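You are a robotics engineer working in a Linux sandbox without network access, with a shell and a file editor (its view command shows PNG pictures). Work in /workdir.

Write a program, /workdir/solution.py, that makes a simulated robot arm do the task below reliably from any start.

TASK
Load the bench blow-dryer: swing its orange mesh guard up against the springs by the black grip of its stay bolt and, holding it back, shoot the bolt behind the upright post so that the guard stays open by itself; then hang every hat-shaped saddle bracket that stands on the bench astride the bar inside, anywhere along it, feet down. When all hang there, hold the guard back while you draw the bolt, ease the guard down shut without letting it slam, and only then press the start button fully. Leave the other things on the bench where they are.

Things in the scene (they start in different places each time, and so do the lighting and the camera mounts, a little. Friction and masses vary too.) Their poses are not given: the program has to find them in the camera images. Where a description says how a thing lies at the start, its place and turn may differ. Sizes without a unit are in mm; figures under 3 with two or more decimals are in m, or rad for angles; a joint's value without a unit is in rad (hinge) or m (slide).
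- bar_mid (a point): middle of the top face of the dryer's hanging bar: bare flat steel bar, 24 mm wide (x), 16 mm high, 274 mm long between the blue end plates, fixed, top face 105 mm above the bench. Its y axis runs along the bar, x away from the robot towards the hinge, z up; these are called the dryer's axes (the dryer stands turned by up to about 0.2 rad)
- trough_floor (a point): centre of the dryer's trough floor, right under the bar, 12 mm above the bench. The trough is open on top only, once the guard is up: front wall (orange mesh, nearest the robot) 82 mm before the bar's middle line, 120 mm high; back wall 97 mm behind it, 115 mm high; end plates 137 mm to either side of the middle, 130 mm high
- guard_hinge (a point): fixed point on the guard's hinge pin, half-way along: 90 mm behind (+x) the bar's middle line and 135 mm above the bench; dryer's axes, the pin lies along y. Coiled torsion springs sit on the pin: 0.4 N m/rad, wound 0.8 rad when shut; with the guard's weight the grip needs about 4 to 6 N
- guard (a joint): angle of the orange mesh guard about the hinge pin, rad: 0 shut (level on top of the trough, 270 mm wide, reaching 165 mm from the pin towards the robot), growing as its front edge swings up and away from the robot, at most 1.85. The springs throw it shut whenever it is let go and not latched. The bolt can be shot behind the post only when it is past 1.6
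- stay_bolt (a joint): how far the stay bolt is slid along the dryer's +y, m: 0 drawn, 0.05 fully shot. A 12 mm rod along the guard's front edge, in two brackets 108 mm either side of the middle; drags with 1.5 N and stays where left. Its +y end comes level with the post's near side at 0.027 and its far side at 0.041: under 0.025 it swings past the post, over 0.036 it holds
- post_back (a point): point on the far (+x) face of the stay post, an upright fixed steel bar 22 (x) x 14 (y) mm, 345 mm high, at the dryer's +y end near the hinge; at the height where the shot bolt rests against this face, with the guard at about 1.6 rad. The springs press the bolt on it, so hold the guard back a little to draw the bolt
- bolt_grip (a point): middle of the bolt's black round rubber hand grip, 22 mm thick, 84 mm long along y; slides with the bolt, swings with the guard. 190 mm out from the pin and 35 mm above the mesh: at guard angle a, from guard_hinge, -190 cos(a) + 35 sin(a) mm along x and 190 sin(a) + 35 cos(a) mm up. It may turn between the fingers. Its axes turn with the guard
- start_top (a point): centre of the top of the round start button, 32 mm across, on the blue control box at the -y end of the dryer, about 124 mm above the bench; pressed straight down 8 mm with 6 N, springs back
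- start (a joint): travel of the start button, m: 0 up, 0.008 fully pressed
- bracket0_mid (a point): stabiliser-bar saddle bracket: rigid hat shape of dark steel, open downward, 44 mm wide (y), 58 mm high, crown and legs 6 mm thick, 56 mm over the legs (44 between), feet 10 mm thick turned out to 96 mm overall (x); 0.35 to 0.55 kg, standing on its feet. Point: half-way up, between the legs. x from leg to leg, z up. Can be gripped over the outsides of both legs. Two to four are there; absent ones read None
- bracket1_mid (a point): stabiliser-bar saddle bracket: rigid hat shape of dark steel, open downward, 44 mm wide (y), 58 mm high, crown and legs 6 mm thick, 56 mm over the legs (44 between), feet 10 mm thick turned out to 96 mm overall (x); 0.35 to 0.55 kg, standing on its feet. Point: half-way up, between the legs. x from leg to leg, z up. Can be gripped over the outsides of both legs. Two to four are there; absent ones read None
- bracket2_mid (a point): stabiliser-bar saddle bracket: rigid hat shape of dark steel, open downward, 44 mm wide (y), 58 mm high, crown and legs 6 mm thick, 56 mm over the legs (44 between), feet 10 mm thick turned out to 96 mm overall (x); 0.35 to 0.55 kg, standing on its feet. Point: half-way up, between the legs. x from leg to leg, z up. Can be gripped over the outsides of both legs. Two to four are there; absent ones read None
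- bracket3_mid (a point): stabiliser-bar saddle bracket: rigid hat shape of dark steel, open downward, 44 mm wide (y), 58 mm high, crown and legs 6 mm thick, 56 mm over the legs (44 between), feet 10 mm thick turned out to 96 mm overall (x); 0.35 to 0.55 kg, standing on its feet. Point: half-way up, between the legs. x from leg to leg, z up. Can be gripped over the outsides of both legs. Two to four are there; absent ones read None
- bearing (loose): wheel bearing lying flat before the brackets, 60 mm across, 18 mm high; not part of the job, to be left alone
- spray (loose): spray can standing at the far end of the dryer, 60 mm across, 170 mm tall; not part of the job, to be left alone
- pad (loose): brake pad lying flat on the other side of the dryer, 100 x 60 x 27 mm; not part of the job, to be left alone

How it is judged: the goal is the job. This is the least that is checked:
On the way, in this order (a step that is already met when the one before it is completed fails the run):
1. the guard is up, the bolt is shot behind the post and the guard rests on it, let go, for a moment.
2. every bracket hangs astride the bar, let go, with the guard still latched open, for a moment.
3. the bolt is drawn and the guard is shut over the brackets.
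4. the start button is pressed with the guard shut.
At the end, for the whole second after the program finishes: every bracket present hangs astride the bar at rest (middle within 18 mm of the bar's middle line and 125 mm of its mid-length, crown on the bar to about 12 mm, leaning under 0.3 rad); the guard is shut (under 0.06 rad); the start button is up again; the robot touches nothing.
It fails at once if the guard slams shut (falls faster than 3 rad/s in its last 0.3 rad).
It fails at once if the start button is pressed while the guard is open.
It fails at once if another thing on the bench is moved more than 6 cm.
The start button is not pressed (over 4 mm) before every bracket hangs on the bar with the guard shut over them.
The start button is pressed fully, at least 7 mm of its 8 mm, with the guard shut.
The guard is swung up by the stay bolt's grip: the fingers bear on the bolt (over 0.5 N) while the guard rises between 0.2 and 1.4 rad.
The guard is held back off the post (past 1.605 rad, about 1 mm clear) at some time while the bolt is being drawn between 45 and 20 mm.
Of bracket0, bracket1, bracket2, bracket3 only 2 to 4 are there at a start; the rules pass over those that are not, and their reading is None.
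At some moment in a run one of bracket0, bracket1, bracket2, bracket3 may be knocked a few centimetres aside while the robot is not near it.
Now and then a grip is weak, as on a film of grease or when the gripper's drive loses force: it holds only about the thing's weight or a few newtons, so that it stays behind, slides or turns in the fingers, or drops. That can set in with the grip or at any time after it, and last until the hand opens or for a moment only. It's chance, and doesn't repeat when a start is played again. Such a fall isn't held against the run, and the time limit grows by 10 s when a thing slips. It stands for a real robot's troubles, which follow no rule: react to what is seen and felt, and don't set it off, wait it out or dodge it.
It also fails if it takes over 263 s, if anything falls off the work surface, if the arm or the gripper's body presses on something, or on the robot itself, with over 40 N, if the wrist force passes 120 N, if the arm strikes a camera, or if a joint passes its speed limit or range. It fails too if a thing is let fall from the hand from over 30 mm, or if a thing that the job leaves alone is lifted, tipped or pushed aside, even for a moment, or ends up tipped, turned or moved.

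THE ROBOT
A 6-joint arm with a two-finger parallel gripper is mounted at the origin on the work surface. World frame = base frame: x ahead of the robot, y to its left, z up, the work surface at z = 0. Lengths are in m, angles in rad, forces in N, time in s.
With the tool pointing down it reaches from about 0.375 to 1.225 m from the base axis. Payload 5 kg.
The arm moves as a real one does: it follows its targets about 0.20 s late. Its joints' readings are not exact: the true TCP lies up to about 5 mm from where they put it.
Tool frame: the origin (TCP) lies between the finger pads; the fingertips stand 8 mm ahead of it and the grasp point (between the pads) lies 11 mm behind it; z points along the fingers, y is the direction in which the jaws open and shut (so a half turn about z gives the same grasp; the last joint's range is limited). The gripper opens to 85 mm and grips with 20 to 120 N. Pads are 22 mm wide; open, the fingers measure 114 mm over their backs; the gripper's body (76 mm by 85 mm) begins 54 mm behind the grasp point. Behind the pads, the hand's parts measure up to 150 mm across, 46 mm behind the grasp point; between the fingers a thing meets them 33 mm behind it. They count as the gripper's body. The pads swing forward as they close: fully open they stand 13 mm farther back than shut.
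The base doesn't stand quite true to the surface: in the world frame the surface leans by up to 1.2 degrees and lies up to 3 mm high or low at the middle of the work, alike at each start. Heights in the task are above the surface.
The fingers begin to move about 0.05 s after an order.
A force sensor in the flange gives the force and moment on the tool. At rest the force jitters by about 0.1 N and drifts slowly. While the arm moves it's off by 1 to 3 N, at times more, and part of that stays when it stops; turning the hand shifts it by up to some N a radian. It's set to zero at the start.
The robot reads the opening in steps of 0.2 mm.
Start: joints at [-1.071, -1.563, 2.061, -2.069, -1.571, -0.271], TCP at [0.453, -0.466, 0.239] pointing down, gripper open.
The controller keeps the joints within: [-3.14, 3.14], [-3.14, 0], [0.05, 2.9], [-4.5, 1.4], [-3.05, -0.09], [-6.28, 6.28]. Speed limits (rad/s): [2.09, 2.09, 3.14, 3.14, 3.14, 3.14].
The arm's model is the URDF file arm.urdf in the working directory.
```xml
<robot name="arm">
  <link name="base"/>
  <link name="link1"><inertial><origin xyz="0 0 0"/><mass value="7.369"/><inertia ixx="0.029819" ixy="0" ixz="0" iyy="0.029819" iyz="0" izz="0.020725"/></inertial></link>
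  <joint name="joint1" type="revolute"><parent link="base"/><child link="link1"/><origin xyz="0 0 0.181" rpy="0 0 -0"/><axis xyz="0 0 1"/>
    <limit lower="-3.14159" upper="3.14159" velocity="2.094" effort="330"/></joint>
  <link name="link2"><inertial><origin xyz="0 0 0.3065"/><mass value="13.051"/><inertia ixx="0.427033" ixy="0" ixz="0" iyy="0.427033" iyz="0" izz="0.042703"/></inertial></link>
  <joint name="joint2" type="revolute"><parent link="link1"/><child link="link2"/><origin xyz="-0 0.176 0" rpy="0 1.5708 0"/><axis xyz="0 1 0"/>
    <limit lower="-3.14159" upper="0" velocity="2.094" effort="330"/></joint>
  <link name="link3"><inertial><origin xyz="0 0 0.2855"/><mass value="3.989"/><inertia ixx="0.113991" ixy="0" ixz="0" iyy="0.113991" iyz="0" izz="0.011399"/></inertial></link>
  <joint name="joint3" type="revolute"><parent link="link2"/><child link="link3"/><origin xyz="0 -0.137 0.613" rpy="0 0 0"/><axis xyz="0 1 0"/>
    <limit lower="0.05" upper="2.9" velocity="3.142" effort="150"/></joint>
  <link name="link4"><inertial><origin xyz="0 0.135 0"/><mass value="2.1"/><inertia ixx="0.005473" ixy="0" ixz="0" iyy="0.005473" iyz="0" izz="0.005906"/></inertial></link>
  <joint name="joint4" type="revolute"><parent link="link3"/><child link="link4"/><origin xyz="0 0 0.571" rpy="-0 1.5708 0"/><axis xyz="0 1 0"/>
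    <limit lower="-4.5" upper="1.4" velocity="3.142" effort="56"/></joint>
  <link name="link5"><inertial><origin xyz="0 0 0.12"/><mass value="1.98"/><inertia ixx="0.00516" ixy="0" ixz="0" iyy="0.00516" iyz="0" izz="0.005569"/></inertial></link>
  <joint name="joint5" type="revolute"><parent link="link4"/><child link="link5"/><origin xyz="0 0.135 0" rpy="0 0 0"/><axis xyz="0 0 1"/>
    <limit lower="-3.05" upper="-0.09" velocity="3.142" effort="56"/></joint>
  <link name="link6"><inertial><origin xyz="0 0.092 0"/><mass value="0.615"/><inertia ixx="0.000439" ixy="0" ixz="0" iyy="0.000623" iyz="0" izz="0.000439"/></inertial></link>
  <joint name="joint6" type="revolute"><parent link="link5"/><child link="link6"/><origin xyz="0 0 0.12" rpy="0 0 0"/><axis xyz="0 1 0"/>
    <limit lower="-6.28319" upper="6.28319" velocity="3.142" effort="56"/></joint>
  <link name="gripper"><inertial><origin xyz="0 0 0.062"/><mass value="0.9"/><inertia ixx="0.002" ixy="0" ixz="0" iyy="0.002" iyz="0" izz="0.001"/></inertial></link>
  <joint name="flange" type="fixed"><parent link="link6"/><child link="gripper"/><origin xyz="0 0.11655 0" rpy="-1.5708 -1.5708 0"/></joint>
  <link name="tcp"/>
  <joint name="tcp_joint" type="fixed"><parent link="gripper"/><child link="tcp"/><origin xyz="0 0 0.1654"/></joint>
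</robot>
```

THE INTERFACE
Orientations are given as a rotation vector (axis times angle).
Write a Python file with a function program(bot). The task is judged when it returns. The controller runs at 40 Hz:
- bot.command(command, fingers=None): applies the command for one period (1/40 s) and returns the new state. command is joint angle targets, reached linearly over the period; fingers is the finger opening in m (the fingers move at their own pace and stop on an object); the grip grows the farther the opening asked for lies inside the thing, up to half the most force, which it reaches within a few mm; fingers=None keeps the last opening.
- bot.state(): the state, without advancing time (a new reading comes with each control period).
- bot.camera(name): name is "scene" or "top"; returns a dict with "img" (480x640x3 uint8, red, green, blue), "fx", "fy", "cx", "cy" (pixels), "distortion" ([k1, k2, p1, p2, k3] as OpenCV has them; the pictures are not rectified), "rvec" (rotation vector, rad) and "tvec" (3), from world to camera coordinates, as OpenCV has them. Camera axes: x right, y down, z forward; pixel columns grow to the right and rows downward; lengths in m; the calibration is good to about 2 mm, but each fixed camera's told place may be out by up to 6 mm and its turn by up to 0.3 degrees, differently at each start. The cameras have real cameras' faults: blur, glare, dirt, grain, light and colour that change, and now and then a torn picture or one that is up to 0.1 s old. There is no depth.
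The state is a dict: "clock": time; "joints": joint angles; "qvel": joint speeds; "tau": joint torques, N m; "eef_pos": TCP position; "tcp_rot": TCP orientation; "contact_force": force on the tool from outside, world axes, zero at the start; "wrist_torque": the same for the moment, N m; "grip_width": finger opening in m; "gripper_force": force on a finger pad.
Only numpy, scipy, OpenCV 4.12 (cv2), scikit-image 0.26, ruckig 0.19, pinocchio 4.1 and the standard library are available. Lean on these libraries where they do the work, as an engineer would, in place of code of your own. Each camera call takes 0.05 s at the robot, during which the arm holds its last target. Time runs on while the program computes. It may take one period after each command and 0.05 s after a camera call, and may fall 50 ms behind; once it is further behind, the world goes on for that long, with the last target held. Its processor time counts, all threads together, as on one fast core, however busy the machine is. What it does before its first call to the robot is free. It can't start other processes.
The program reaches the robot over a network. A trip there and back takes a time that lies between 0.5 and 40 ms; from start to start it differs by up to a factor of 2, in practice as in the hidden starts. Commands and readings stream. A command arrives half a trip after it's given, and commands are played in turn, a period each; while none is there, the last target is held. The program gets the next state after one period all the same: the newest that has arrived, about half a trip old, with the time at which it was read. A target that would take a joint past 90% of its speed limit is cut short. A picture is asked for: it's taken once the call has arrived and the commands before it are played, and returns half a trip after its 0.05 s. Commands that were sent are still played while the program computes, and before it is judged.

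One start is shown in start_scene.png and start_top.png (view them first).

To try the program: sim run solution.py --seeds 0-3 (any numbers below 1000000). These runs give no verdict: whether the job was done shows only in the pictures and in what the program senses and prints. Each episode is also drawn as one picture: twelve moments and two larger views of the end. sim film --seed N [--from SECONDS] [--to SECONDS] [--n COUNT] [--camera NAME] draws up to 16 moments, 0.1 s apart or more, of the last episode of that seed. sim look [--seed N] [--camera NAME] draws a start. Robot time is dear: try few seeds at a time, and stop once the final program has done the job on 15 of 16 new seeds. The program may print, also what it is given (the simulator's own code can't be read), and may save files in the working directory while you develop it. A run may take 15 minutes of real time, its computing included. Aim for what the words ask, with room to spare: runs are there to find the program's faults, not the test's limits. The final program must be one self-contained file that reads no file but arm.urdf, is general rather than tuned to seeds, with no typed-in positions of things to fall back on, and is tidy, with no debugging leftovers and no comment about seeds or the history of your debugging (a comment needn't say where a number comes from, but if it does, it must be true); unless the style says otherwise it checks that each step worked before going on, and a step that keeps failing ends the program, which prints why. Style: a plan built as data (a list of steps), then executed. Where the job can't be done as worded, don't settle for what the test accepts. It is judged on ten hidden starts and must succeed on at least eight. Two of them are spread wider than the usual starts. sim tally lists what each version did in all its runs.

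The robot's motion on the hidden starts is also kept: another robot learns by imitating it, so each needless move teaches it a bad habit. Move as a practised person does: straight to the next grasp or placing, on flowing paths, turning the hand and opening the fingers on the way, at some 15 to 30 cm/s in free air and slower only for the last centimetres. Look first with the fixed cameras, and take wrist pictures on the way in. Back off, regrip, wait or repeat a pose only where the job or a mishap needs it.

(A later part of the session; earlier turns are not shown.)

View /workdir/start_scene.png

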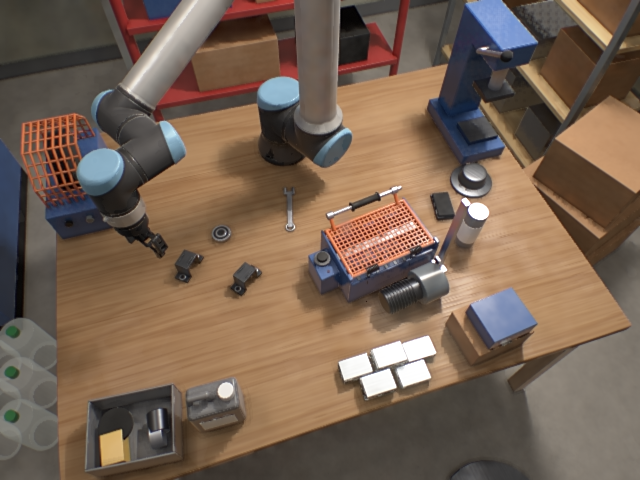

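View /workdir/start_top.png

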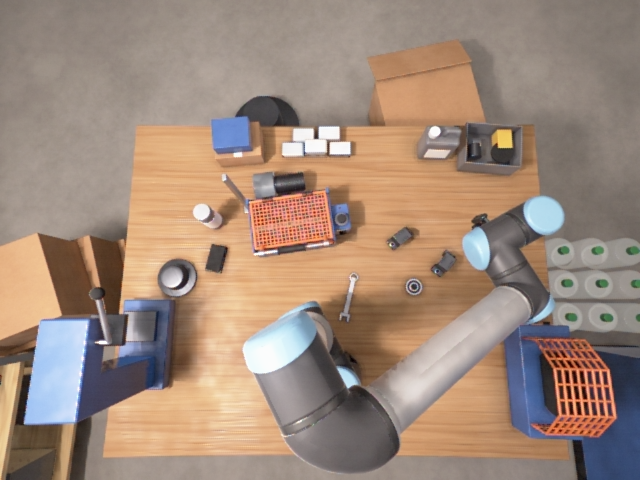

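```bash
cd /workdir; cp solution.py dev/v1.py; python - <<'E'
s=open('solution.py').read()

# ---- obstacles
a=s.index("OPEN_DRYER = [");b=s.index("HAT = [")
s=s[:a]+'''OPEN_DRYER = [
    box((-86, -82), (-145, 145), (0, 120)), box((97, 101), (-145, 145), (0, 115)),      # front and back walls
    box((-86, 101), (-147, -137), (0, 130)), box((-86, 101), (137, 147), (0, 130)),     # end plates
    CONTROL_BOX, box((-35, 11), (-198, -152), (0, 124)),                                # button
    box((101, 210), (-65, 125), (0, 120)), box((102, 125), (159, 173), (0, 345)),       # blower, post
    box((84, 100), (-147, 147), (128, 150)), box((84, 100), (-135, 135), (150, 304)),   # hinge, guard
    box((95, 139), (-118, -98), (295, 333)), box((119, 142), (-118, 185), (313, 336)),  # bolt
]
'''+s[b:]

# ---- bracket search
a=s.index("SHAPES = {");b=s.index("class View:")
s=s[:a]+'''BEARING = [np.vstack([disc(0, 0, 0, 30), disc(0, 0, 18, 30)])]
SEEN, CLEARLY_SEEN = 0.74, 0.82     # correlations of an outline with the picture


'''+s[b:]
s=s.replace('''    shape: str
    place: Place''','''    place: Place''')
s=s.replace("for corners in SHAPES[shape][0]]","for corners in shape]").replace("Sighting(shape, Place(","Sighting(Place(")
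a=s.index("    def fit(self");b=s.index("class Task:")
s=s[:a]+'''    def bracket_at(self, xy):
        """The standing bracket that explains the patch at xy, if one does."""
        seen = yield from self.search(HAT, xy, 0.025, np.arange(10) * np.pi / 10)
        if seen.score < SEEN - 0.08:
            return None
        seen = yield from self.search(HAT, seen.place.xy, 0.005, seen.place.yaw + np.arange(-3, 4) * 0.05)
        bearing = yield from self.search(BEARING, xy, 0.025, [0.0])
        return seen if seen.score > max(SEEN, bearing.score) else None


def find_brackets(views, dryer, centre=(0.55, -0.25), half=(0.34, 0.42)):
    """The brackets that stand within reach in this part of the bench, the clearest first."""
    outlines = Outlines(views, centre, np.add(half, 0.08))
    yield
    found = []
    for xy in (yield from outlines.spots()):
        x, y, _ = dryer.local((*xy, 0))
        on_dryer = -0.1 < x < 0.11 and y > -0.15 or -0.04 < x < 0.05 and y > -0.21
        if np.all(abs(xy - centre) < half) and y < -0.06 and not on_dryer and 0.35 < np.linalg.norm(xy) < 0.92:
            found.append((yield from outlines.bracket_at(xy)))
    brackets = []
    for seen in sorted(filter(None, found), key=lambda s: -s.score):
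        if all(np.linalg.norm(seen.place.xy - other.place.xy) > 0.04 for other in brackets):
            brackets.append(seen)
    return brackets


def glimpse(view, place):
    """A quick fit of a bracket close to where it is expected."""
    outlines = Outlines([view], place.xy, (0.15, 0.15))
    return Task(outlines.search(HAT, place.xy, 0.02, place.yaw + np.array([-0.3, 0, 0.3]))).result()


'''+s[b:]

a=s.index("    def open_to(self");b=s.index("# ---------------------------------------------------------------- clearance")
s=s[:a]+'''    def grasp(self, opening, force):
        """Close the fingers towards the opening; True if something is between them."""
        self.opening = opening
        self.wait(0.6, lambda: self.state["gripper_force"] > force)
        return self.holding

    @property
    def holding(self):
        return self.width > self.opening + 0.0005

    def release(self, opening):
        self.opening = opening
        self.tick()

    def wait_until_open(self):
        self.wait(1.0, lambda: self.width > self.opening - 0.012)


'''+s[b:]

a=s.index("ARM_BALLS = {")
s=s[:a]+'''ARM_BALLS = {   # by joint frame, a little larger than the links
    3: balls((0,), (0,), range(270, 572, 50), 56),
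    4: balls((0,), range(-25, 136, 40), (0,), 58),
    5: balls((0,), (0,), range(-30, 131, 40), 58),
    6: balls((0,), range(-20, 101, 40), (0,), 53),
}
HAND_BALLS = np.vstack([    # from the grasp point, in the tool's axes
    balls((0,), (0,), (-135, -100), 46), balls((-25, 25), (-30, 0, 30), (-67,), 13),
    balls((-8, 8), (-63, 63), (-46,), 12), balls((-8, 8), (-50, 50), (-70,), 12),
    balls((-4, 4), (-49, 49), (-22, 0), 8),
])
LOAD_BALLS = balls((-40, 0, 40), (-14, 14), (-51,), 8)  # a carried bracket's feet, had it slid 20 mm down
JOINT_RANGE = np.array([MODEL.lowerPositionLimit + 0.1, MODEL.upperPositionLimit - 0.1])
ROOM = 0.010    # clearance that is enough


def clearance(poses, q, obstacles, loaded=False):
    """Least gap between the arm along these poses and the obstacles, each a (Place, boxes) pair."""
    spheres = []
    for pose in poses:
        q = inverse(pose, q)
        if q is None or np.any(q < JOINT_RANGE[0]) or np.any(q > JOINT_RANGE[1]):
            return -np.inf
        frames = [(DATA.oMi[j].rotation, DATA.oMi[j].translation, b) for j, b in ARM_BALLS.items()]
        frames.append((rotation(pose), pose[:3], HAND_BALLS))
        if loaded:
            frames.append((Place(0, 0, pose[3]).axes, pose[:3], LOAD_BALLS))
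        spheres += [np.c_[b[:, :3] @ rot.T + origin, b[:, 3]] for rot, origin, b in frames]
    spheres = np.vstack(spheres)
    gaps = []
    for place, boxes in obstacles:
        centres = place.local(spheres[:, :3])
        for corners in boxes:
            outside = np.maximum(np.maximum(corners.min(axis=0) - centres, centres - corners.max(axis=0)), 0)
            gaps.append((np.linalg.norm(outside, axis=1) - spheres[:, 3]).min())
    return min(gaps)


def roomiest(options, gap_of, enough=ROOM):
    """The first option with enough clearance, or else the one with most; and that clearance."""
    best, most = None, -np.inf
    for option in options:
        gap = gap_of(option)
        if gap > most + 0.001:
            best, most = option, gap
        if most > enough - 0.001:
            break
    return best, most


def choose_path(paths, start, q, obstacles, enough=ROOM, loaded=False):
    """The shortest of the paths that leaves room; and its clearance."""
    sampled = sorted(((curve(start, vias, 0.015)[0], vias) for vias in paths), key=lambda path: len(path[0]))
    best, gap = roomiest(sampled, lambda path: clearance(path[0], q, obstacles, loaded), enough)
    return best and best[1], gap


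# ---------------------------------------------------------------- the job

class Step(NamedTuple):
    """action(job, *args) returns when it has worked, perhaps with steps to be done next."""
    name: str
    action: Callable
    args: tuple = ()


class Mishap(Exception):
    """A step has not worked; the steps given with it make up for that."""

    def __init__(self, why, *steps):
        super().__init__(why)
        self.steps = steps


@dataclass(eq=False)
class Bracket:
    """A bracket on the bench, and the scene view in which it was last located."""
    place: Place
    view: View
    doubtful: bool = False

    def still_there(self, view):
        then, now = glimpse(self.view, self.place), glimpse(view, self.place)
        return now.score > 0.8 * min(then.score, 0.9) and any(
            np.linalg.norm(now.place.xy - p.xy) < 0.007 and abs(now.place.yaw - p.yaw) < 0.1
            for p in (self.place, then.place))


class Job:
    """What is known about the scene, and the arm that works in it."""

    def __init__(self, bot):
        self.arm = Arm(bot)
        self.dryer = None
        self.shifts = np.zeros((len(CAMERAS), 2))   # corrections to the cameras' told places
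        self.first_views = None
        self.search = None          # a search for brackets that runs while the arm moves
        self.brackets = []
        self.taken_from = []        # where the brackets stood that are no longer on the bench
        self.free_slots = []
        self.guard, self.grip_y = 0.0, GRIP_Y

    def look(self, frames, cameras=CAMERAS):
        views = [View([self.arm.bot.camera(name) for _ in range(frames)]) for name in cameras]
        for view, shift in zip(views, self.shifts):
            view.eye[:2] += shift
        return views

    def correct(self, dx):
        """Touch has shown the dryer to be dx farther along its x axis than was thought."""
        shift = dx * self.dryer.axes[:2, 0]
        self.dryer = Place(*(self.dryer.xy + shift), self.dryer.yaw)
        self.shifts += shift

    def pose(self, local, pitch=0.0, near=None):
        """A pose given in the dryer's axes."""
        near = self.arm.pose[3] if near is None else near
        return make_pose(self.dryer.world(local), self.dryer.yaw, pitch, near=near)

    def obstacles(self, but=None):
        hung = [part + (0, y, SEAT_RISE) for y in SLOTS if y not in self.free_slots for part in HAT]
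        return [(self.dryer, OPEN_DRYER + hung)] + [(b.place, HAT) for b in self.brackets if b is not but]


def survey(job):
    views = job.look(3)
    found = find_dryer(views)
    if found is None:
        raise Mishap("the dryer is not seen", SURVEY)
    job.dryer, job.shifts = found
    for view, shift in zip(views, job.shifts):
        view.eye[:2] += shift
    job.first_views = views, job.shifts[0].copy()
    job.search = job.arm.meanwhile(find_brackets(views, job.dryer))


# The guard. A clamped grip would fight the hinge, so while the guard swings the grip lies loosely between
# the fingers. The hand is pitched so that one finger bears the springs' pull, which needs no friction.

ROD_OPENING, ROD_CRADLE, ROD_CLAMP = 0.060, 0.0245, 0.0195
PITCH_SHUT, PITCH_OPEN = 0.55, -0.35
# How far the hand is drawn back from the grip, by guard angle. Near the bottom the rubber would wedge on
# the finger if it had to slide inwards, so it slides towards the fingertip both rising and falling.
RISING = (0.0, 0.45, 0.9, 1.5), (-0.008, 0.004, 0.004, 0.0)
FALLING = (0.0, 0.5, 1.5), (-0.002, -0.004, 0.0)
DOWN = np.array([0, 0, -1.0])


def on_grip(job, angle, slide=RISING):
    pitch = np.interp(angle, (0.5, ON_POST), (PITCH_SHUT, PITCH_OPEN))
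    return backed(job.pose(grip_point(angle, job.grip_y), pitch), np.interp(angle, *slide))


def swing(job, legs, watch=lambda: None):
    """Take the grip round the hinge through legs of (guard angle, speed), yielding to radial forces."""
    arm = job.arm
    slide = RISING if legs[-1][0] > job.guard else FALLING
    vias = [Via(on_grip(job, job.guard, slide), 0.05, 0.001)]
    for end, speed in legs:
        angles = np.linspace(job.guard, end, 2 + int(abs(end - job.guard) / 0.07))[1:]
        vias += [Via(on_grip(job, angle, slide), speed, 0.02) for angle in angles]
        job.guard = end

    def give():
        out = job.dryer.axes @ ((job.dryer.local(arm.point) - HINGE) * (1, 0, 1))
        out /= np.linalg.norm(out)
        push = arm.force @ out
        return out * np.clip(0.0003 * (push - np.clip(push, -10, 10)), -0.02, 0.02)

    event = arm.move(vias, watch, give, bump=45)
    if event == "bump":
        raise Failed("the guard is jammed")
    return event


def take_grip(job, angle):
    arm = job.arm
    target = on_grip(job, angle)
    vias = [Via(backed(target, 0.07), FAST, 0.045), Via(target, NEAR)]
    if angle == ON_POST and arm.pose[2] < 0.3:     # up in front of the open guard and over it
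        y = job.dryer.local(arm.pose[:3])[1]
        vias[:0] = [Via(at_height(arm.pose, 0.2), FAST, 0.06),
                    Via(job.pose((HANG_X, (y + job.grip_y) / 2, 0.41)), FAST, 0.075)]

    def narrow():
        if arm.point[2] > 0.16:
            arm.opening = ROD_OPENING

    arm.wait_until_open()
    if arm.move(vias, narrow):
        raise Failed("the hand met something on its way to the bolt's grip")
    arm.settle(0.004)
    jaw, rest = rotation(target)[:, 1], arm.force
    if not arm.grasp(ROD_CLAMP, 10):
        raise Mishap("the fingers missed the bolt's grip", BACK_OFF, Step("take the grip", take_grip, (angle,)))
    job.guard = angle
    if angle == 0:      # the grip cannot move sideways, so it has pushed the hand into line
        arm.wait(0.1)
        push = (arm.force - rest) @ jaw
        offset = (arm.point - target[:3]) @ jaw + np.sign(push) * max(0, arm.width - ROD_WIDTH) / 2
        job.correct(offset / (jaw @ job.dryer.axes[:, 0]))
        print("DBG grip", arm.width, round(push, 1), round(offset, 4))


def back_off(job):
    job.arm.release(ROD_OPENING)
    job.arm.wait_until_open()
    job.arm.move([Via(backed(job.arm.pose, 0.07), 0.2)])


def swing_up(job):
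    job.arm.opening = ROD_CRADLE
    swing(job, [(0.35, 0.12), (HELD_BACK, 0.28)])
    if not job.arm.grasp(ROD_CLAMP, 15):
        raise Mishap("the guard got away", BACK_OFF, *OPEN_GUARD)


def hold_back(job):
    swing(job, [(HELD_BACK, NEAR)])


def push_bolt(job, sign, free, reach):
    """Push the bolt, briskly over the distance that is sure to be free; True if its stop is felt."""
    arm, start = job.arm, job.arm.pose
    along = sign * job.dryer.axes[:, 1]
    stop = arm.feel(along, 6.0, lambda: (arm.point - start[:3]) @ along >= free / 2 - 0.001)
    vias = [Via(shifted(start, along * free), NEAR), Via(shifted(start, along * reach), 0.018)]
    event = arm.move(vias, stop, bump=45)
    job.grip_y += (arm.pose - start)[:3] @ job.dryer.axes[:, 1]
    print("DBG slide", event, (arm.pose - start)[:3] @ along)
    return event is not None


def regrip(job, y=None):
    """Take a new hold on the grip, at another place along it if given, while the guard leans on a finger."""
    arm = job.arm
    arm.release(ROD_CRADLE + 0.01)
    arm.wait(0.3)
    if y is not None:
        arm.move([Via(shifted(arm.pose, (y - job.grip_y) * job.dryer.axes[:, 1]), 0.04)], bump=15)
        job.grip_y = job.dryer.local(arm.pose[:3])[1]
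    if not arm.grasp(ROD_CLAMP, 15):
        raise Failed("the bolt's grip is no longer between the fingers")


def slide_bolt(job, sign, free):
    y = job.grip_y
    if push_bolt(job, sign, free, BOLT_TRAVEL + 0.006):
        return
    print("         the grip slid in the fingers")
    regrip(job)
    if not push_bolt(job, sign, 0.0, 0.02):
        raise Mishap("the bolt's stop is not felt", Step("take a new hold", regrip, (y,)),
                     Step("slide the bolt again", slide_bolt, (sign, 0.0)))


def rest_on_post(job):
    """Ease the guard forward until the post is felt. This also tells exactly where the bar is."""
    arm, start = job.arm, job.arm.pose
    forwards = -job.dryer.axes[:, 0]

    def at(angle):
        return shifted(start, job.dryer.axes @ (grip_point(angle, -0.0007) - grip_point(HELD_BACK, 0)))

    post = arm.feel(forwards, 7.0, lambda: (arm.point - start[:3]) @ forwards > 0.004)
    if not arm.move([Via(at(ON_POST + 0.035), 0.05), Via(at(ON_POST - 0.05), TOUCH)], post, bump=45):
        job.guard = ON_POST - 0.05
        raise Mishap("the bolt is not behind the post", HOLD_BACK, Step("take a new hold", regrip, (GRIP_Y,)), *LATCH)
    error = job.dryer.local(arm.pose[:3]) - grip_point(ON_POST, job.grip_y)
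    print("DBG post", error.round(4))
    job.correct(error[0] + error[2] * np.tan(PITCH_OPEN))
    job.guard = ON_POST


def let_go(job):
    job.arm.release(ROD_OPENING)


def ease_shut(job):
    arm, start = job.arm, job.arm.point
    forwards = -job.dryer.axes[:, 0]
    post = arm.feel(forwards, 12.0, lambda: (arm.point - start) @ forwards > 0.005)
    rim = arm.feel(DOWN, 8.0, lambda: arm.point[2] < grip_point(0.05, 0)[2])
    arm.opening = ROD_CRADLE
    legs = [(ON_POST - 0.04, 0.04), (0.3, 0.28), (0.02, NEAR), (-0.06, 0.015)]
    event = swing(job, legs, lambda: post() if (arm.point - start) @ forwards < 0.03 else rim())
    height = arm.pose[2] - grip_point(0, 0)[2]
    print("DBG shut", event, round(height, 4))
    if height > 0.1:
        job.guard = ON_POST
        raise Mishap("the bolt is still behind the post", HOLD_BACK,
                     Step("take a new hold", regrip, (GRIP_Y + BOLT_TRAVEL,)), *UNLATCH)
    if height > 0.006:
        raise Failed("something keeps the guard from shutting")


def press_start(job):
    arm = job.arm
    above = job.pose(BUTTON + (0, 0, FINGERTIP + 0.08))
    top = BUTTON[2] + FINGERTIP
    bottom = top - BUTTON_TRAVEL
    vias = [Via(above, FAST, 0.05), Via(at_height(above, top + 0.002), NEAR),
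            Via(at_height(above, bottom + 0.003), 0.03), Via(at_height(above, bottom - 0.007), 0.007)]
    if arm.opening > 0:
        vias.insert(0, Via(backed(arm.pose, 0.075), 0.2, 0.045))
    start = arm.point
    stop = arm.feel(DOWN, 13.0, lambda: arm.point[2] < top + 0.006)

    def watch():
        if np.linalg.norm(arm.point - start) > 0.045:
            arm.opening = 0.0
        return stop()

    arm.wait_until_open()
    event = arm.move(vias, watch)
    pressed = event == "touch" and abs(arm.pose[2] - bottom) < 0.005
    print("DBG press", event, arm.pose[2] - bottom)
    arm.wait(0.15)
    arm.move([Via(at_height(arm.pose, top + 0.05), 0.2)], bump=np.inf)
    arm.settle()
    if not pressed:
        raise Mishap("the button's stop is not felt where it should be", PRESS)


# The brackets.

GRASP_Z, LIFT_Z, EMPTY_Z, CARRY_Z = 0.039, 0.15, 0.185, 0.21    # heights of the grasp point
HANG_X = -0.003         # a little off the bar's middle, which leaves the hand room at the open guard
BRACKET_OPENING, BRACKET_CLAMP, BRACKET_EASED, BRACKET_RELEASE = 0.085, 0.048, 0.054, 0.074
LEANS = (0.0, 0.2, -0.2, 0.35, -0.35, 0.5, -0.5, 0.65, -0.65)
DETOURS = (     # ways round the open guard's edge, from the trough outwards
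    [], [(HANG_X, -0.16)], [(HANG_X, -0.22)], [(HANG_X, -0.27)],
    [(HANG_X, -0.25), (0.17, -0.27)], [(HANG_X, -0.3), (0.2, -0.32)],
)


def detour(job, inner, outer, corners, z):
    """Vias from a pose at the dryer to one over the bench. The hand turns after the first corner."""
    points = np.array([job.dryer.world((x, y, z)) for x, y in corners] + [outer[:3]])
    along = np.r_[0, np.cumsum(np.linalg.norm(np.diff(points, axis=0), axis=1))]
    return [Via(np.r_[point, inner[3:] + (outer - inner)[3:] * s / along[-1]], FAST, 0.09)
            for point, s in zip(points[:-1], along)]


def paths_to(job, outer):
    """Ways for the empty hand from where it is to a pose over the bench, without that last pose."""
    pose = job.arm.pose
    x, y, z = job.dryer.local(pose[:3])
    if job.guard == ON_POST and x > 0.1 and y > -0.1 and z > 0.3:      # at the bolt's grip
        inner = backed(pose, 0.075)
        ways = [detour(job, inner, outer, corners, 0.39) for corners in ([], [(x, -0.18)], [(x + 0.04, -0.3)])]
    elif y > -0.2 and x < 0.08:                                         # in front of the open guard
        inner = at_height(pose, max(z, EMPTY_Z))
        ways = [detour(job, inner, outer, corners, EMPTY_Z) for corners in DETOURS]
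    else:
        inner = at_height(pose, max(z, LIFT_Z))
        return [[Via(inner, FAST, 0.04)] + way for way in [[]] + [detour(job, inner, outer, [c], EMPTY_Z)
                                                                   for c in DETOURS[-1]]]
    return [[Via(inner, FAST, 0.05)] + way for way in ways]


def paths_to_bar(job, grasp, seat):
    inner = at_height(seat, CARRY_Z)
    down = [Via(inner, FAST, 0.05), Via(at_height(seat, seat[2] + 0.06), 0.2),
            Via(at_height(seat, seat[2] + 0.005), NEAR)]
    for z in (LIFT_Z, CARRY_Z):
        outer = at_height(grasp, z)
        up = [Via(at_height(grasp, grasp[2] + 0.015), NEAR), Via(outer, FAST, z - 0.08)]
        for corners in DETOURS:
            yield up + detour(job, inner, outer, corners, CARRY_Z)[::-1] + down


def plan_carry(job, bracket, grasp, enough=ROOM):
    """The slot, the pose there and the way to it, for a bracket held in this grasp; and the clearance."""
    q, obstacles = inverse(grasp, job.arm.q), job.obstacles(bracket)
    seats = []
    for slot in job.free_slots:
        seat = job.pose((HANG_X, slot, grasp[2] + SEAT_RISE), near=grasp[3])
        seat[5] = grasp[5]
        seats += [(slot, seat), (slot, seat + (0, 0, 0, np.pi * np.sign(grasp[3] - seat[3]), 0, 0))]
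    (slot, seat), _ = roomiest(seats, lambda option: clearance([option[1]], q, obstacles))
    vias, gap = choose_path(paths_to_bar(job, grasp, seat), grasp, q, obstacles, enough, loaded=True)
    return (slot, seat, vias), gap


def plan_bracket(job, bracket):
    """The way to the most upright grasp that leaves the arm room, and the plan for carrying on from it."""
    arm, obstacles, place = job.arm, job.obstacles(bracket), bracket.place
    grasps = [make_pose((place.x, place.y, GRASP_Z + 0.008 * abs(lean)), place.yaw, 0.0, lean, arm.pose[3])
              for lean in LEANS]
    room = [min(ROOM, clearance([g, at_height(g, 0.09), at_height(g, LIFT_Z)], arm.q, obstacles)) for g in grasps]
    best, most = None, -0.008
    for i in sorted(range(len(grasps)), key=lambda i: -round(room[i], 3)):
        if room[i] < most + 0.002:
            break
        grasp = grasps[i]
        outer = at_height(grasp, 0.165)
        down = [Via(outer, FAST, 0.08), Via(at_height(grasp, 0.074), 0.2),
                Via(at_height(grasp, 0.058), TOUCH if bracket.doubtful else NEAR), Via(grasp, NEAR)]
        fetch, fetch_gap = choose_path([way + down for way in paths_to(job, outer)], arm.pose, arm.q, obstacles, room[i])
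        carry, carry_gap = plan_carry(job, bracket, grasp, room[i])
        if min(fetch_gap, carry_gap) > most + 0.002:
            best, most = (fetch, carry), min(fetch_gap, carry_gap)
    if best is None:
        raise Failed("there is no room to take a bracket")
    print("DBG plan", job.dryer.local((*place.xy, 0)).round(3), round(most, 4), best[0][-1].pose[5], len(best[0]), len(best[1][2]), best[1][0])
    return best


def relocate(job, bracket, views):
    """Find a bracket that is not where it was. If it is not found either, it will be reached for gently."""
    others = [b.place.xy for b in job.brackets if b is not bracket]
    for seen in Task(find_brackets(views, job.dryer, bracket.place.xy, (0.1, 0.1))).result():
        if all(np.linalg.norm(seen.place.xy - xy) > 0.03 for xy in others):
            print(f"         a bracket has moved by {np.linalg.norm(seen.place.xy - bracket.place.xy):.3f} m")
            bracket.place, bracket.view, bracket.doubtful = seen.place, views[0], False
            return
    print("DBG doubtful")
    bracket.doubtful = True


def list_brackets(job):
    """Take in the first search, and start one on new pictures for any that the arm was hiding."""
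    views, shift_then = job.first_views
    correction = job.shifts[0] - shift_then
    found = job.search.result()[:len(SLOTS)]
    print("DBG found", [round(float(s.score), 2) for s in found])
    views[0].eye[:2] += correction
    job.brackets = [Bracket(Place(*(seen.place.xy + correction), seen.place.yaw), views[0]) for seen in found]
    job.free_slots = list(SLOTS if len(found) == len(SLOTS) else SLOTS[1:] + SLOTS[:1])
    views = job.look(1)
    job.search = job.arm.meanwhile(find_brackets(views, job.dryer))
    job.first_views = views, job.shifts[0].copy()
    return choose_bracket(job, views[0])


def choose_bracket(job, view=None):
    """Check that the brackets are still in their places, and go for the one nearest the guard's edge."""
    if job.search and (job.search.done or not job.brackets):
        for seen in job.search.result():
            known = job.taken_from + [b.place.xy for b in job.brackets]
            if seen.score > CLEARLY_SEEN and len(job.brackets) < len(job.free_slots) and all(
                    np.linalg.norm(seen.place.xy - xy) > 0.085 for xy in known):
                print("DBG late", seen)
                job.brackets.append(Bracket(seen.place, job.first_views[0][0]))
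        job.search = None
    if not job.brackets:
        if len(SLOTS) - len(job.free_slots) < 2:
            raise Failed("fewer than two brackets were found")
        return []
    view = view or job.look(1, CAMERAS[:1])[0]
    moved = [bracket for bracket in job.brackets if not bracket.still_there(view)]
    if moved:
        views = job.look(2)
        for bracket in moved:
            relocate(job, bracket, views)
    edge = job.dryer.world((0.15, -0.14, 0))[:2]
    bracket = min(job.brackets, key=lambda b: (b.doubtful, np.linalg.norm(b.place.xy - edge)))
    return [Step("pick up a bracket", pick, (bracket,))]


def pick(job, bracket):
    arm = job.arm
    fetch, carry = plan_bracket(job, bracket)
    start, glance = arm.point, []

    def watch():
        if np.linalg.norm(arm.point - start) > 0.15 or job.dryer.local(arm.point)[1] < -0.17:
            arm.opening = BRACKET_OPENING
        far_start = np.linalg.norm(start[:2] - bracket.place.xy) > 0.25
        if far_start and not glance and np.linalg.norm(arm.pose[:2] - bracket.place.xy) < 0.11:
            glance.extend(job.look(1, CAMERAS[:1]))
            if not bracket.doubtful and not bracket.still_there(glance[0]):
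                return "moved"
        return None

    arm.wait_until_open()
    event = arm.move(fetch, watch, bump=15)
    if event == "moved":
        relocate(job, bracket, glance)
        raise Mishap("the bracket is not where it was", Step("pick up a bracket", pick, (bracket,)))
    if event:
        raise Mishap("the hand met something", LOOK_AGAIN)
    arm.settle(0.004)
    if not arm.grasp(BRACKET_CLAMP, 30) or abs(arm.width - BRACKET_WIDTH) > 0.005:
        raise Mishap("the fingers did not close on the bracket's legs", LOOK_AGAIN)
    print("DBG grasp", arm.width, round(arm.state["gripper_force"]), arm.force.round(1))
    return [Step("hang it on the bar", hang, (bracket, *carry))]


def hang(job, bracket, slot, seat, vias):
    arm = job.arm

    def over_seat():
        return np.linalg.norm(arm.point[:2] - seat[:2]) < 0.006

    bar = arm.feel(DOWN, 6.0, lambda: over_seat() and arm.point[2] < seat[2] + 0.075)

    def watch():
        if not arm.holding:
            return "lost"
        if over_seat() and arm.point[2] < seat[2] + 0.085:
            arm.opening = BRACKET_EASED     # should it meet the bar early, it slides rather than jams
        return bar()

    event = arm.move(vias + [Via(at_height(seat, seat[2] - 0.008), TOUCH)], watch, bump=35)
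    early = arm.pose[2] - seat[2]
    print("DBG seat", event, round(early, 4), arm.width, job.dryer.local(arm.point).round(3))
    if event == "lost":
        raise Mishap("the bracket slipped out of the fingers", LOOK_AGAIN)
    if event != "touch" or early > 0.042:
        raise Failed("the bracket did not go down over the bar")
    arm.release(BRACKET_RELEASE)
    job.brackets.remove(bracket)
    job.taken_from.append(bracket.place.xy)
    job.free_slots.remove(slot)
    return [CHOOSE]


def look_again(job):
    """Lift the hand out of the cameras' way and search the whole bench anew."""
    arm = job.arm
    arm.release(BRACKET_RELEASE)
    arm.wait_until_open()
    arm.move([Via(at_height(arm.pose, max(arm.pose[2], 0.24)))], bump=np.inf)
    arm.settle(0.01)
    views = job.look(2)
    found = Task(find_brackets(views, job.dryer)).result()
    print("DBG again", [(s.place.xy.round(3), round(float(s.score), 2)) for s in found])
    if len(found) < len(job.brackets):
        raise Failed("a bracket is no longer seen standing on the bench")
    job.brackets = [Bracket(seen.place, views[0]) for seen in found[:len(job.brackets)]]
    job.search = None
    return choose_bracket(job, views[0])


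SURVEY = Step("look over the bench", survey)
BACK_OFF = Step("back off", back_off)
HOLD_BACK = Step("hold the guard back", hold_back)
LET_GO = Step("let go of the grip", let_go)
CHOOSE = Step("choose the next bracket", choose_bracket)
LOOK_AGAIN = Step("look for the brackets again", look_again)
PRESS = Step("press start", press_start)
OPEN_GUARD = [Step("take the grip", take_grip, (0.0,)), Step("swing the guard up", swing_up)]
LATCH = [Step("shoot the bolt", slide_bolt, (1, 0.034)), Step("rest the bolt on the post", rest_on_post)]
UNLATCH = [Step("draw the bolt", slide_bolt, (-1, 0.044)), Step("ease the guard shut", ease_shut)]

PLAN = [
    SURVEY,
    *OPEN_GUARD, *LATCH, LET_GO,
    Step("choose the first bracket", list_brackets),    # adds pick, hang and choose until none is left
    Step("take the grip", take_grip, (ON_POST,)), HOLD_BACK, *UNLATCH, LET_GO,
    PRESS,
]
MOST_MISHAPS = 5    # of one step


def program(bot):
    job, steps, mishaps = Job(bot), deque(PLAN), Counter()
    while steps:
        step = steps.popleft()
        print(f"{job.arm.state['clock']:5.1f} s  {step.name}")
        try:
            following = step.action(job, *step.args) or ()
        except Mishap as mishap:
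            print(f"         {mishap}")
            following = mishap.steps
            mishaps[step.name] += 1
            if mishaps[step.name] > MOST_MISHAPS:
                print(f"stopped: '{step.name}' keeps failing")
                return
        except Failed as failure:
            print(f"stopped at '{step.name}': {failure}")
            return
        steps.extendleft(reversed(following))
    print("done")
'''
s=s.replace("in make_plan()","in PLAN")
s=s.replace("return dryer, [dryer.xy - place.xy if score > 0.35 else np.zeros(2) for score, place in fits]","return dryer, np.array([dryer.xy - place.xy if score > 0.35 else (0.0, 0.0) for score, place in fits])")
open('solution.py','w').write(s)
E
cat > dev/offline.py <<'E'
import sys,pickle,time;sys.path.insert(0,'.')
import numpy as np, solution as S
class Bot:
    def __init__(s,seed): s.d=pickle.load(open(f'dev/data/s{seed}.pkl','rb'));s.i=0
    def state(s): return s.d['state']
    def camera(s,n): s.i+=1;return s.d[n][s.i%4]
    def command(s,q,fingers): return s.d['state']
S.SEEN=float(sys.argv[1])
for seed in range(50):
    job=S.Job(Bot(seed));S.survey(job);f=job.search.result()
    print('seed',seed,(job.shifts[0]*1e3).round(),[round(float(x.score),2) for x in f])
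    if S.SEEN<.74: continue
    S.list_brackets(job);job.guard=S.ON_POST;job.grip_y=.055
    a=job.arm
    def put(p):
        for pp in np.linspace(a.pose,p,20): a.q=S.inverse(pp,a.q)
        a.pose=p
    put(S.on_grip(job,1.6));job.search=None
    while job.brackets:
        b=S.choose_bracket(job)[0].args[0];t=time.process_time()
        fetch,(slot,seat,vias)=S.plan_bracket(job,b);t=time.process_time()-t
        if t>.25:print('   slow',t)
        job.brackets.remove(b);job.free_slots.remove(slot);put(seat)
E
python dev/offline.py .66; python dev/offline.py .74 | grep -v found
```

```text
seed 0 [ 6. -1.] [0.95, 0.94, 0.93]
seed 1 [-5.  5.] [0.97, 0.96, 0.67, 0.67]
seed 2 [ 3. -2.] [0.92, 0.92, 0.91, 0.89]
seed 3 [-2. -1.] [0.92, 0.91, 0.71]
seed 4 [ 1. -2.] [0.94, 0.87]
seed 5 [0. 2.] [0.93, 0.91]
seed 6 [-3. -1.] [0.97, 0.95, 0.92]
seed 7 [ 0. -2.] [0.96, 0.95]
seed 8 [-6.  2.] [0.89, 0.89, 0.84, 0.75]
seed 9 [ 4. -2.] [0.91, 0.88, 0.87, 0.86]
seed 10 [-4. -3.] [0.94, 0.93]
seed 11 [-2.  2.] [0.96, 0.95, 0.93, 0.93]
seed 12 [-4.  4.] [0.94, 0.92, 0.91, 0.87]
seed 13 [1. 2.] [0.94, 0.94, 0.93]
seed 14 [-2.  1.] [0.94, 0.93, 0.92]
seed 15 [-2.  1.] [0.95, 0.94, 0.94, 0.93]
seed 16 [-5. -5.] [0.97, 0.96, 0.9, 0.9, 0.66]
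seed 17 [-7.  4.] [0.95, 0.95, 0.89]
seed 18 [-5.  0.] [0.94, 0.94]
seed 19 [3. 2.] [0.9, 0.88]
seed 20 [-3. -1.] [0.95, 0.95, 0.95, 0.78]
seed 21 [2. 2.] [0.96, 0.92, 0.91, 0.9, 0.7]
seed 22 [ 1. -3.] [0.94, 0.92, 0.91, 0.9]
seed 23 [ 0. -4.] [0.92, 0.9]
seed 24 [-4.  6.] [0.93, 0.93, 0.91, 0.91, 0.67]
seed 25 [-5.  2.] [0.95, 0.94, 0.93, 0.93, 0.66]
seed 26 [-5. -2.] [0.96, 0.95, 0.95, 0.94]
seed 27 [-3. -3.] [0.88, 0.86, 0.83]
seed 28 [-3.  0.] [0.9, 0.88]
seed 29 [-6.  2.] [0.9, 0.89, 0.85, 0.68, 0.68]
seed 30 [-6. -1.] [0.92, 0.9]
seed 31 [5. 2.] [0.97, 0.94]
seed 32 [1. 5.] [0.94, 0.92]
seed 33 [-1. -1.] [0.96, 0.95]
seed 34 [-1. -1.] [0.92, 0.91, 0.91, 0.86, 0.72]
seed 35 [-2.  5.] [0.96, 0.95]
seed 36 [-2. -3.] [0.93, 0.93, 0.91, 0.67]
seed 37 [-4. -1.] [0.9, 0.84]
seed 38 [2. 6.] [0.95, 0.92, 0.91, 0.68, 0.68, 0.67]
seed 39 [-5. -2.] [0.93, 0.93, 0.92]
seed 40 [-7. -6.] [0.92, 0.92, 0.91]
seed 41 [-3.  2.] [0.94, 0.94, 0.91, 0.9]
seed 42 [-2.  0.] [0.95, 0.95, 0.94, 0.93]
seed 43 [-2. -2.] [0.95, 0.92, 0.92, 0.9]
seed 44 [-3.  0.] [0.94, 0.94, 0.93, 0.92]
seed 45 [ 5. -3.] [0.95, 0.92, 0.91, 0.71]
seed 46 [-1. -1.] [0.93, 0.93]
seed 47 [2. 5.] [0.95, 0.92, 0.92, 0.85]
seed 48 [ 2. -1.] [0.97, 0.95, 0.85]
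seed 49 [ 0. -2.] [0.93, 0.91, 0.9]
seed 0 [ 6. -1.] [0.95, 0.94, 0.93]
DBG plan [ 0.195 -0.137  0.   ] 0.0117 -0.5 6 7 0.032
DBG plan [ 0.098 -0.23   0.   ] 0.0083 -0.0 6 6 -0.032
DBG plan [-0.127 -0.354  0.   ] 0.01 -0.0 5 6 -0.095
seed 1 [-5.  5.] [0.97, 0.96]
DBG plan [ 0.059 -0.328  0.   ] 0.0119 0.0 6 6 0.032
DBG plan [-0.141 -0.544  0.   ] 0.01 -0.0 5 6 -0.032
seed 2 [ 3. -2.] [0.92, 0.92, 0.91, 0.89]
DBG plan [ 0.27  -0.311  0.   ] 0.0119 -0.0 6 6 0.095
DBG plan [ 0.006 -0.434  0.   ] 0.01 -0.0 5 6 0.032
DBG plan [ 0.132 -0.584  0.   ] 0.01 0.0 6 6 -0.032
DBG plan [-0.002 -0.605  0.   ] 0.01 0.0 5 5 -0.095
seed 3 [-2. -1.] [0.92, 0.91]
DBG plan [ 0.15  -0.235  0.   ] 0.011 -0.2 6 6 0.032
DBG plan [-0.065 -0.376  0.   ] 0.01 0.0 5 6 -0.032
seed 4 [ 1. -2.] [0.94, 0.87]
         a bracket has moved by 0.000 m
DBG plan [ 0.106 -0.272  0.   ] 0.0119 -0.0 6 6 0.032
DBG plan [-0.047 -0.462  0.   ] 0.01 -0.0 5 6 -0.032
seed 5 [0. 2.] [0.93, 0.91]
DBG plan [ 0.181 -0.374  0.   ] 0.0117 -0.0 6 6 0.032
DBG plan [-0.011 -0.534  0.   ] 0.01 0.0 5 6 -0.032
seed 6 [-3. -1.] [0.97, 0.95, 0.92]
DBG plan [ 0.181 -0.228  0.   ] 0.0108 -0.2 6 6 0.032
DBG plan [ 0.1   -0.367  0.   ] 0.01 -0.0 6 6 -0.032
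DBG plan [-0.028 -0.408  0.   ] 0.01 0.0 5 6 -0.095
seed 7 [ 0. -2.] [0.96, 0.95]
DBG plan [ 0.181 -0.16   0.   ] 0.0086 -0.65 6 6 0.032
DBG plan [ 0.003 -0.396  0.   ] 0.0063 0.0 5 6 -0.032
   slow 0.6701221440000005
seed 8 [-6.  2.] [0.89, 0.89, 0.84, 0.75]
DBG plan [ 0.115 -0.384  0.   ] 0.012 -0.0 6 6 0.095
DBG plan [-0.152 -0.54   0.   ] 0.01 -0.0 5 6 0.032
DBG plan [-0.025 -0.615  0.   ] 0.01 0.0 5 6 -0.032
DBG plan [-0.141 -0.725  0.   ] 0.01 -0.0 5 5 -0.095
seed 9 [ 4. -2.] [0.91, 0.88, 0.87, 0.86]
DBG plan [ 0.142 -0.319  0.   ] 0.0119 -0.0 6 6 0.095
DBG plan [-0.052 -0.405  0.   ] 0.01 0.0 5 6 0.032
DBG plan [-0.104 -0.51   0.   ] 0.01 0.0 5 6 -0.032
DBG plan [-0.216 -0.409  0.   ] 0.01 -0.0 5 6 -0.095
seed 10 [-4. -3.] [0.94, 0.93]
DBG plan [ 0.117 -0.352  0.   ] 0.0119 0.0 6 6 0.032
DBG plan [ 0.025 -0.489  0.   ] 0.01 0.0 6 6 -0.032
seed 11 [-2.  2.] [0.96, 0.95, 0.93, 0.93]
DBG plan [ 0.132 -0.22   0.   ] 0.0119 -0.0 6 6 0.095
DBG plan [ 0.155 -0.424  0.   ] 0.01 -0.0 6 6 0.032
DBG plan [-0.019 -0.418  0.   ] 0.01 0.0 5 6 -0.032
DBG plan [ 0.083 -0.661  0.   ] 0.01 -0.0 6 6 -0.095
seed 12 [-4.  4.] [0.94, 0.92, 0.91, 0.87]
DBG plan [ 0.124 -0.379  0.   ] 0.0119 0.0 6 6 0.095
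DBG plan [ 0.167 -0.538  0.   ] 0.01 -0.0 6 6 0.032
DBG plan [-0.076 -0.491  0.   ] 0.01 0.0 5 6 -0.032
DBG plan [ 0.03  -0.722  0.   ] 0.0099 -0.0 6 5 -0.095
seed 13 [1. 2.] [0.94, 0.94, 0.93]
DBG plan [ 0.133 -0.233  0.   ] 0.0119 0.0 6 6 0.032
DBG plan [ 0.082 -0.361  0.   ] 0.01 -0.0 6 6 -0.032
DBG plan [-0.05  -0.481  0.   ] 0.0094 0.0 5 5 -0.095
seed 14 [-2.  1.] [0.94, 0.93, 0.92]
DBG plan [ 0.017 -0.363  0.   ] 0.0106 -0.0 6 6 0.032
DBG plan [-0.1   -0.355  0.   ] 0.01 -0.0 5 5 -0.032
DBG plan [-0.193 -0.283  0.   ] 0.01 0.0 5 5 -0.095
seed 15 [-2.  1.] [0.95, 0.94, 0.94, 0.93]
DBG plan [ 0.268 -0.302  0.   ] 0.0118 0.0 6 6 0.095
DBG plan [ 0.231 -0.486  0.   ] 0.01 -0.0 6 6 0.032
DBG plan [-0.017 -0.468  0.   ] 0.01 -0.0 5 6 -0.032
DBG plan [ 0.049 -0.547  0.   ] 0.01 -0.0 6 6 -0.095
seed 16 [-5. -5.] [0.97, 0.96, 0.9, 0.9]
DBG plan [ 0.19  -0.241  0.   ] 0.012 -0.2 6 6 0.095
DBG plan [-0.055 -0.301  0.   ] 0.01 -0.0 5 5 0.032
DBG plan [ 0.089 -0.48   0.   ] 0.01 -0.0 6 6 -0.032
DBG plan [-0.159 -0.407  0.   ] 0.01 -0.0 5 6 -0.095
seed 17 [-7.  4.] [0.95, 0.95, 0.89]
DBG plan [ 0.149 -0.214  0.   ] 0.009 -0.2 6 6 0.032
DBG plan [ 0.069 -0.378  0.   ] 0.01 -0.0 6 6 -0.032
DBG plan [-0.135 -0.506  0.   ] 0.01 -0.0 5 6 -0.095
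seed 18 [-5.  0.] [0.94, 0.94]
DBG plan [ 0.227 -0.261  0.   ] 0.0118 0.0 6 6 0.032
DBG plan [ 0.222 -0.45   0.   ] 0.01 0.0 6 6 -0.032
seed 19 [3. 2.] [0.9, 0.88]
DBG plan [ 0.139 -0.217  0.   ] 0.0092 -0.65 6 6 0.032
DBG plan [-0.008 -0.367  0.   ] 0.0063 -0.0 5 6 -0.032
   slow 0.9118466629999986
seed 20 [-3. -1.] [0.95, 0.95, 0.95, 0.78]
DBG plan [ 0.155 -0.283  0.   ] 0.0119 0.0 6 6 0.095
DBG plan [ 0.076 -0.415  0.   ] 0.01 0.0 6 6 0.032
DBG plan [-0.112 -0.488  0.   ] 0.01 0.0 5 6 -0.032
DBG plan [-0.049 -0.608  0.   ] 0.01 -0.0 5 5 -0.095
seed 21 [2. 2.] [0.96, 0.92, 0.91, 0.9]
DBG plan [ 0.182 -0.381  0.   ] 0.0119 -0.0 6 6 0.095
DBG plan [-0.041 -0.363  0.   ] 0.01 0.0 5 6 0.032
DBG plan [-0.006 -0.481  0.   ] 0.01 -0.0 5 6 -0.032
DBG plan [ 0.127 -0.52   0.   ] 0.01 -0.0 6 6 -0.095
seed 22 [ 1. -3.] [0.94, 0.92, 0.91, 0.9]
DBG plan [ 0.134 -0.233  0.   ] 0.0095 -0.2 6 6 0.095
DBG plan [ 0.055 -0.336  0.   ] 0.0094 0.0 6 6 0.032
DBG plan [-0.067 -0.411  0.   ] 0.01 0.0 5 6 -0.032
DBG plan [-0.185 -0.332  0.   ] 0.01 -0.0 5 5 -0.095
seed 23 [ 0. -4.] [0.92, 0.9]
DBG plan [-0.113 -0.277  0.   ] 0.012 0.0 6 5 0.032
DBG plan [ 0.031 -0.487  0.   ] 0.01 -0.0 6 6 -0.032
seed 24 [-4.  6.] [0.93, 0.93, 0.91, 0.91]
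DBG plan [ 0.035 -0.302  0.   ] 0.012 -0.0 6 6 0.095
DBG plan [-0.145 -0.344  0.   ] 0.01 0.0 5 5 0.032
DBG plan [ 0.035 -0.49   0.   ] 0.01 0.0 6 6 -0.032
DBG plan [-0.063 -0.559  0.   ] 0.01 -0.0 5 5 -0.095
seed 25 [-5.  2.] [0.95, 0.94, 0.93, 0.93]
DBG plan [ 0.165 -0.26   0.   ] 0.0119 -0.0 6 6 0.095
DBG plan [ 0.075 -0.362  0.   ] 0.01 0.0 6 6 0.032
DBG plan [-0.016 -0.397  0.   ] 0.01 0.0 5 6 -0.032
DBG plan [-0.172 -0.337  0.   ] 0.01 0.0 5 6 -0.095
seed 26 [-5. -2.] [0.96, 0.95, 0.95, 0.94]
DBG plan [ 0.079 -0.277  0.   ] 0.0119 -0.0 6 6 0.095
DBG plan [ 0.1   -0.409  0.   ] 0.01 0.0 6 6 0.032
DBG plan [-0.109 -0.304  0.   ] 0.01 0.0 5 5 -0.032
DBG plan [-0.124 -0.448  0.   ] 0.01 -0.0 5 6 -0.095
seed 27 [-3. -3.] [0.88, 0.86, 0.83]
DBG plan [ 0.174 -0.318  0.   ] 0.0116 -0.0 6 6 0.032
DBG plan [ 0.127 -0.444  0.   ] 0.01 -0.0 6 6 -0.032
DBG plan [-0.024 -0.469  0.   ] 0.01 -0.0 5 6 -0.095
seed 28 [-3.  0.] [0.9, 0.88]
DBG plan [ 0.223 -0.405  0.   ] 0.0117 0.0 6 6 0.032
DBG plan [ 0.073 -0.675  0.   ] 0.01 -0.0 6 6 -0.032
seed 29 [-6.  2.] [0.9, 0.89, 0.85]
DBG plan [ 0.14  -0.242  0.   ] 0.0117 -0.0 6 6 0.032
DBG plan [ 0.105 -0.405  0.   ] 0.01 -0.0 6 6 -0.032
DBG plan [ 0.009 -0.454  0.   ] 0.01 0.0 6 6 -0.095
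seed 30 [-6. -1.] [0.92, 0.9]
DBG plan [ 0.075 -0.312  0.   ] 0.0119 0.0 6 6 0.032
DBG plan [ 0.067 -0.441  0.   ] 0.0091 -0.0 6 6 -0.032
seed 31 [5. 2.] [0.97, 0.94]
DBG plan [ 0.148 -0.398  0.   ] 0.0118 0.0 6 6 0.032
DBG plan [-0.115 -0.415  0.   ] 0.01 0.0 5 6 -0.032
seed 32 [1. 5.] [0.94, 0.92]
DBG plan [ 0.188 -0.197  0.   ] 0.01 -0.35 6 6 0.032
DBG plan [-0.02  -0.442  0.   ] 0.01 0.0 5 6 -0.032
seed 33 [-1. -1.] [0.96, 0.95]
DBG plan [-0.012 -0.291  0.   ] 0.0109 0.0 6 5 0.032
DBG plan [-0.001 -0.474  0.   ] 0.01 0.0 5 6 -0.032
seed 34 [-1. -1.] [0.92, 0.91, 0.91, 0.86]
DBG plan [ 0.132 -0.208  0.   ] 0.012 -0.2 6 6 0.095
DBG plan [ 0.034 -0.425  0.   ] 0.01 0.0 6 6 0.032
DBG plan [-0.074 -0.381  0.   ] 0.0096 -0.0 5 6 -0.032
DBG plan [-0.196 -0.459  0.   ] 0.0092 0.0 5 5 -0.095
seed 35 [-2.  5.] [0.96, 0.95]
DBG plan [-0.04  -0.423  0.   ] 0.012 -0.0 6 6 0.032
DBG plan [-0.048 -0.564  0.   ] 0.01 -0.0 5 6 -0.032
seed 36 [-2. -3.] [0.93, 0.93, 0.91]
DBG plan [ 0.18  -0.271  0.   ] 0.0117 0.0 6 6 0.032
DBG plan [-0.041 -0.447  0.   ] 0.01 -0.0 5 6 -0.032
DBG plan [ 0.06  -0.531  0.   ] 0.01 -0.0 6 6 -0.095
seed 37 [-4. -1.] [0.9, 0.84]
DBG plan [ 0.199 -0.29   0.   ] 0.0116 -0.0 6 6 0.032
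DBG plan [-0.064 -0.319  0.   ] 0.01 -0.0 5 6 -0.032
seed 38 [2. 6.] [0.95, 0.92, 0.91]
DBG plan [ 0.184 -0.215  0.   ] 0.0095 -0.2 6 6 0.032
DBG plan [-0.184 -0.448  0.   ] 0.01 -0.0 5 6 -0.032
DBG plan [-0.102 -0.597  0.   ] 0.01 0.0 5 5 -0.095
seed 39 [-5. -2.] [0.93, 0.93, 0.92]
DBG plan [ 0.18  -0.336  0.   ] 0.0119 -0.0 6 6 0.032
DBG plan [-0.125 -0.476  0.   ] 0.01 -0.0 5 6 -0.032
DBG plan [-0.142 -0.583  0.   ] 0.01 0.0 5 5 -0.095
seed 40 [-7. -6.] [0.92, 0.92, 0.91]
DBG plan [ 0.136 -0.279  0.   ] 0.0117 0.0 6 6 0.032
DBG plan [-0.064 -0.324  0.   ] 0.01 -0.0 5 5 -0.032
DBG plan [-0.084 -0.51   0.   ] 0.01 0.0 5 5 -0.095
seed 41 [-3.  2.] [0.94, 0.94, 0.91, 0.9]
DBG plan [ 0.089 -0.349  0.   ] 0.012 -0.0 6 6 0.095
DBG plan [-0.152 -0.259  0.   ] 0.01 0.0 5 5 0.032
DBG plan [-0.103 -0.442  0.   ] 0.01 0.0 5 6 -0.032
DBG plan [-0.241 -0.306  0.   ] 0.01 0.0 5 5 -0.095
seed 42 [-2.  0.] [0.95, 0.95, 0.94, 0.93]
DBG plan [ 0.03  -0.337  0.   ] 0.0119 -0.0 6 6 0.095
DBG plan [-0.113 -0.281  0.   ] 0.01 -0.0 5 5 0.032
DBG plan [-0.031 -0.478  0.   ] 0.01 -0.0 5 6 -0.032
DBG plan [-0.197 -0.477  0.   ] 0.01 -0.0 5 6 -0.095
seed 43 [-2. -2.] [0.95, 0.92, 0.92, 0.9]
DBG plan [ 0.173 -0.162  0.   ] 0.0117 -0.5 6 6 0.095
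DBG plan [ 0.021 -0.385  0.   ] 0.0083 -0.0 6 6 0.032
DBG plan [-0.126 -0.261  0.   ] 0.01 0.0 5 5 -0.032
DBG plan [-0.188 -0.507  0.   ] 0.01 0.0 5 5 -0.095
seed 44 [-3.  0.] [0.94, 0.94, 0.93, 0.92]
DBG plan [ 0.115 -0.344  0.   ] 0.0119 0.0 6 6 0.095
DBG plan [-0.177 -0.428  0.   ] 0.01 -0.0 5 6 0.032
DBG plan [-0.051 -0.585  0.   ] 0.01 0.0 5 6 -0.032
DBG plan [-0.216 -0.581  0.   ] 0.01 0.0 5 5 -0.095
seed 45 [ 5. -3.] [0.95, 0.92, 0.91]
DBG plan [ 0.095 -0.307  0.   ] 0.0119 0.0 6 6 0.032
DBG plan [-0.073 -0.296  0.   ] 0.01 0.0 5 5 -0.032
DBG plan [ 0.03  -0.493  0.   ] 0.01 0.0 6 6 -0.095
seed 46 [-1. -1.] [0.93, 0.93]
DBG plan [ 0.104 -0.233  0.   ] 0.0087 -0.65 6 6 0.032
DBG plan [-0.136 -0.389  0.   ] 0.0063 0.0 5 6 -0.032
   slow 0.7626640820000006
seed 47 [2. 5.] [0.95, 0.92, 0.92, 0.85]
DBG plan [ 0.219 -0.301  0.   ] 0.0119 -0.0 6 6 0.095
DBG plan [ 0.049 -0.38   0.   ] 0.0093 0.0 6 6 0.032
DBG plan [-0.011 -0.501  0.   ] 0.01 -0.0 5 6 -0.032
DBG plan [-0.039 -0.612  0.   ] 0.01 -0.0 5 5 -0.095
seed 48 [ 2. -1.] [0.97, 0.95, 0.85]
DBG plan [-0.061 -0.351  0.   ] 0.012 -0.0 6 5 0.032
DBG plan [-0.111 -0.573  0.   ] 0.01 -0.0 5 6 -0.032
DBG plan [ 0.06  -0.674  0.   ] 0.01 -0.0 6 6 -0.095
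seed 49 [ 0. -2.] [0.93, 0.91, 0.9]
DBG plan [ 0.054 -0.303  0.   ] 0.012 -0.0 6 6 0.032
DBG plan [-0.053 -0.419  0.   ] 0.01 -0.0 5 6 -0.032
DBG plan [-0.202 -0.394  0.   ] 0.01 0.0 5 6 -0.095
```

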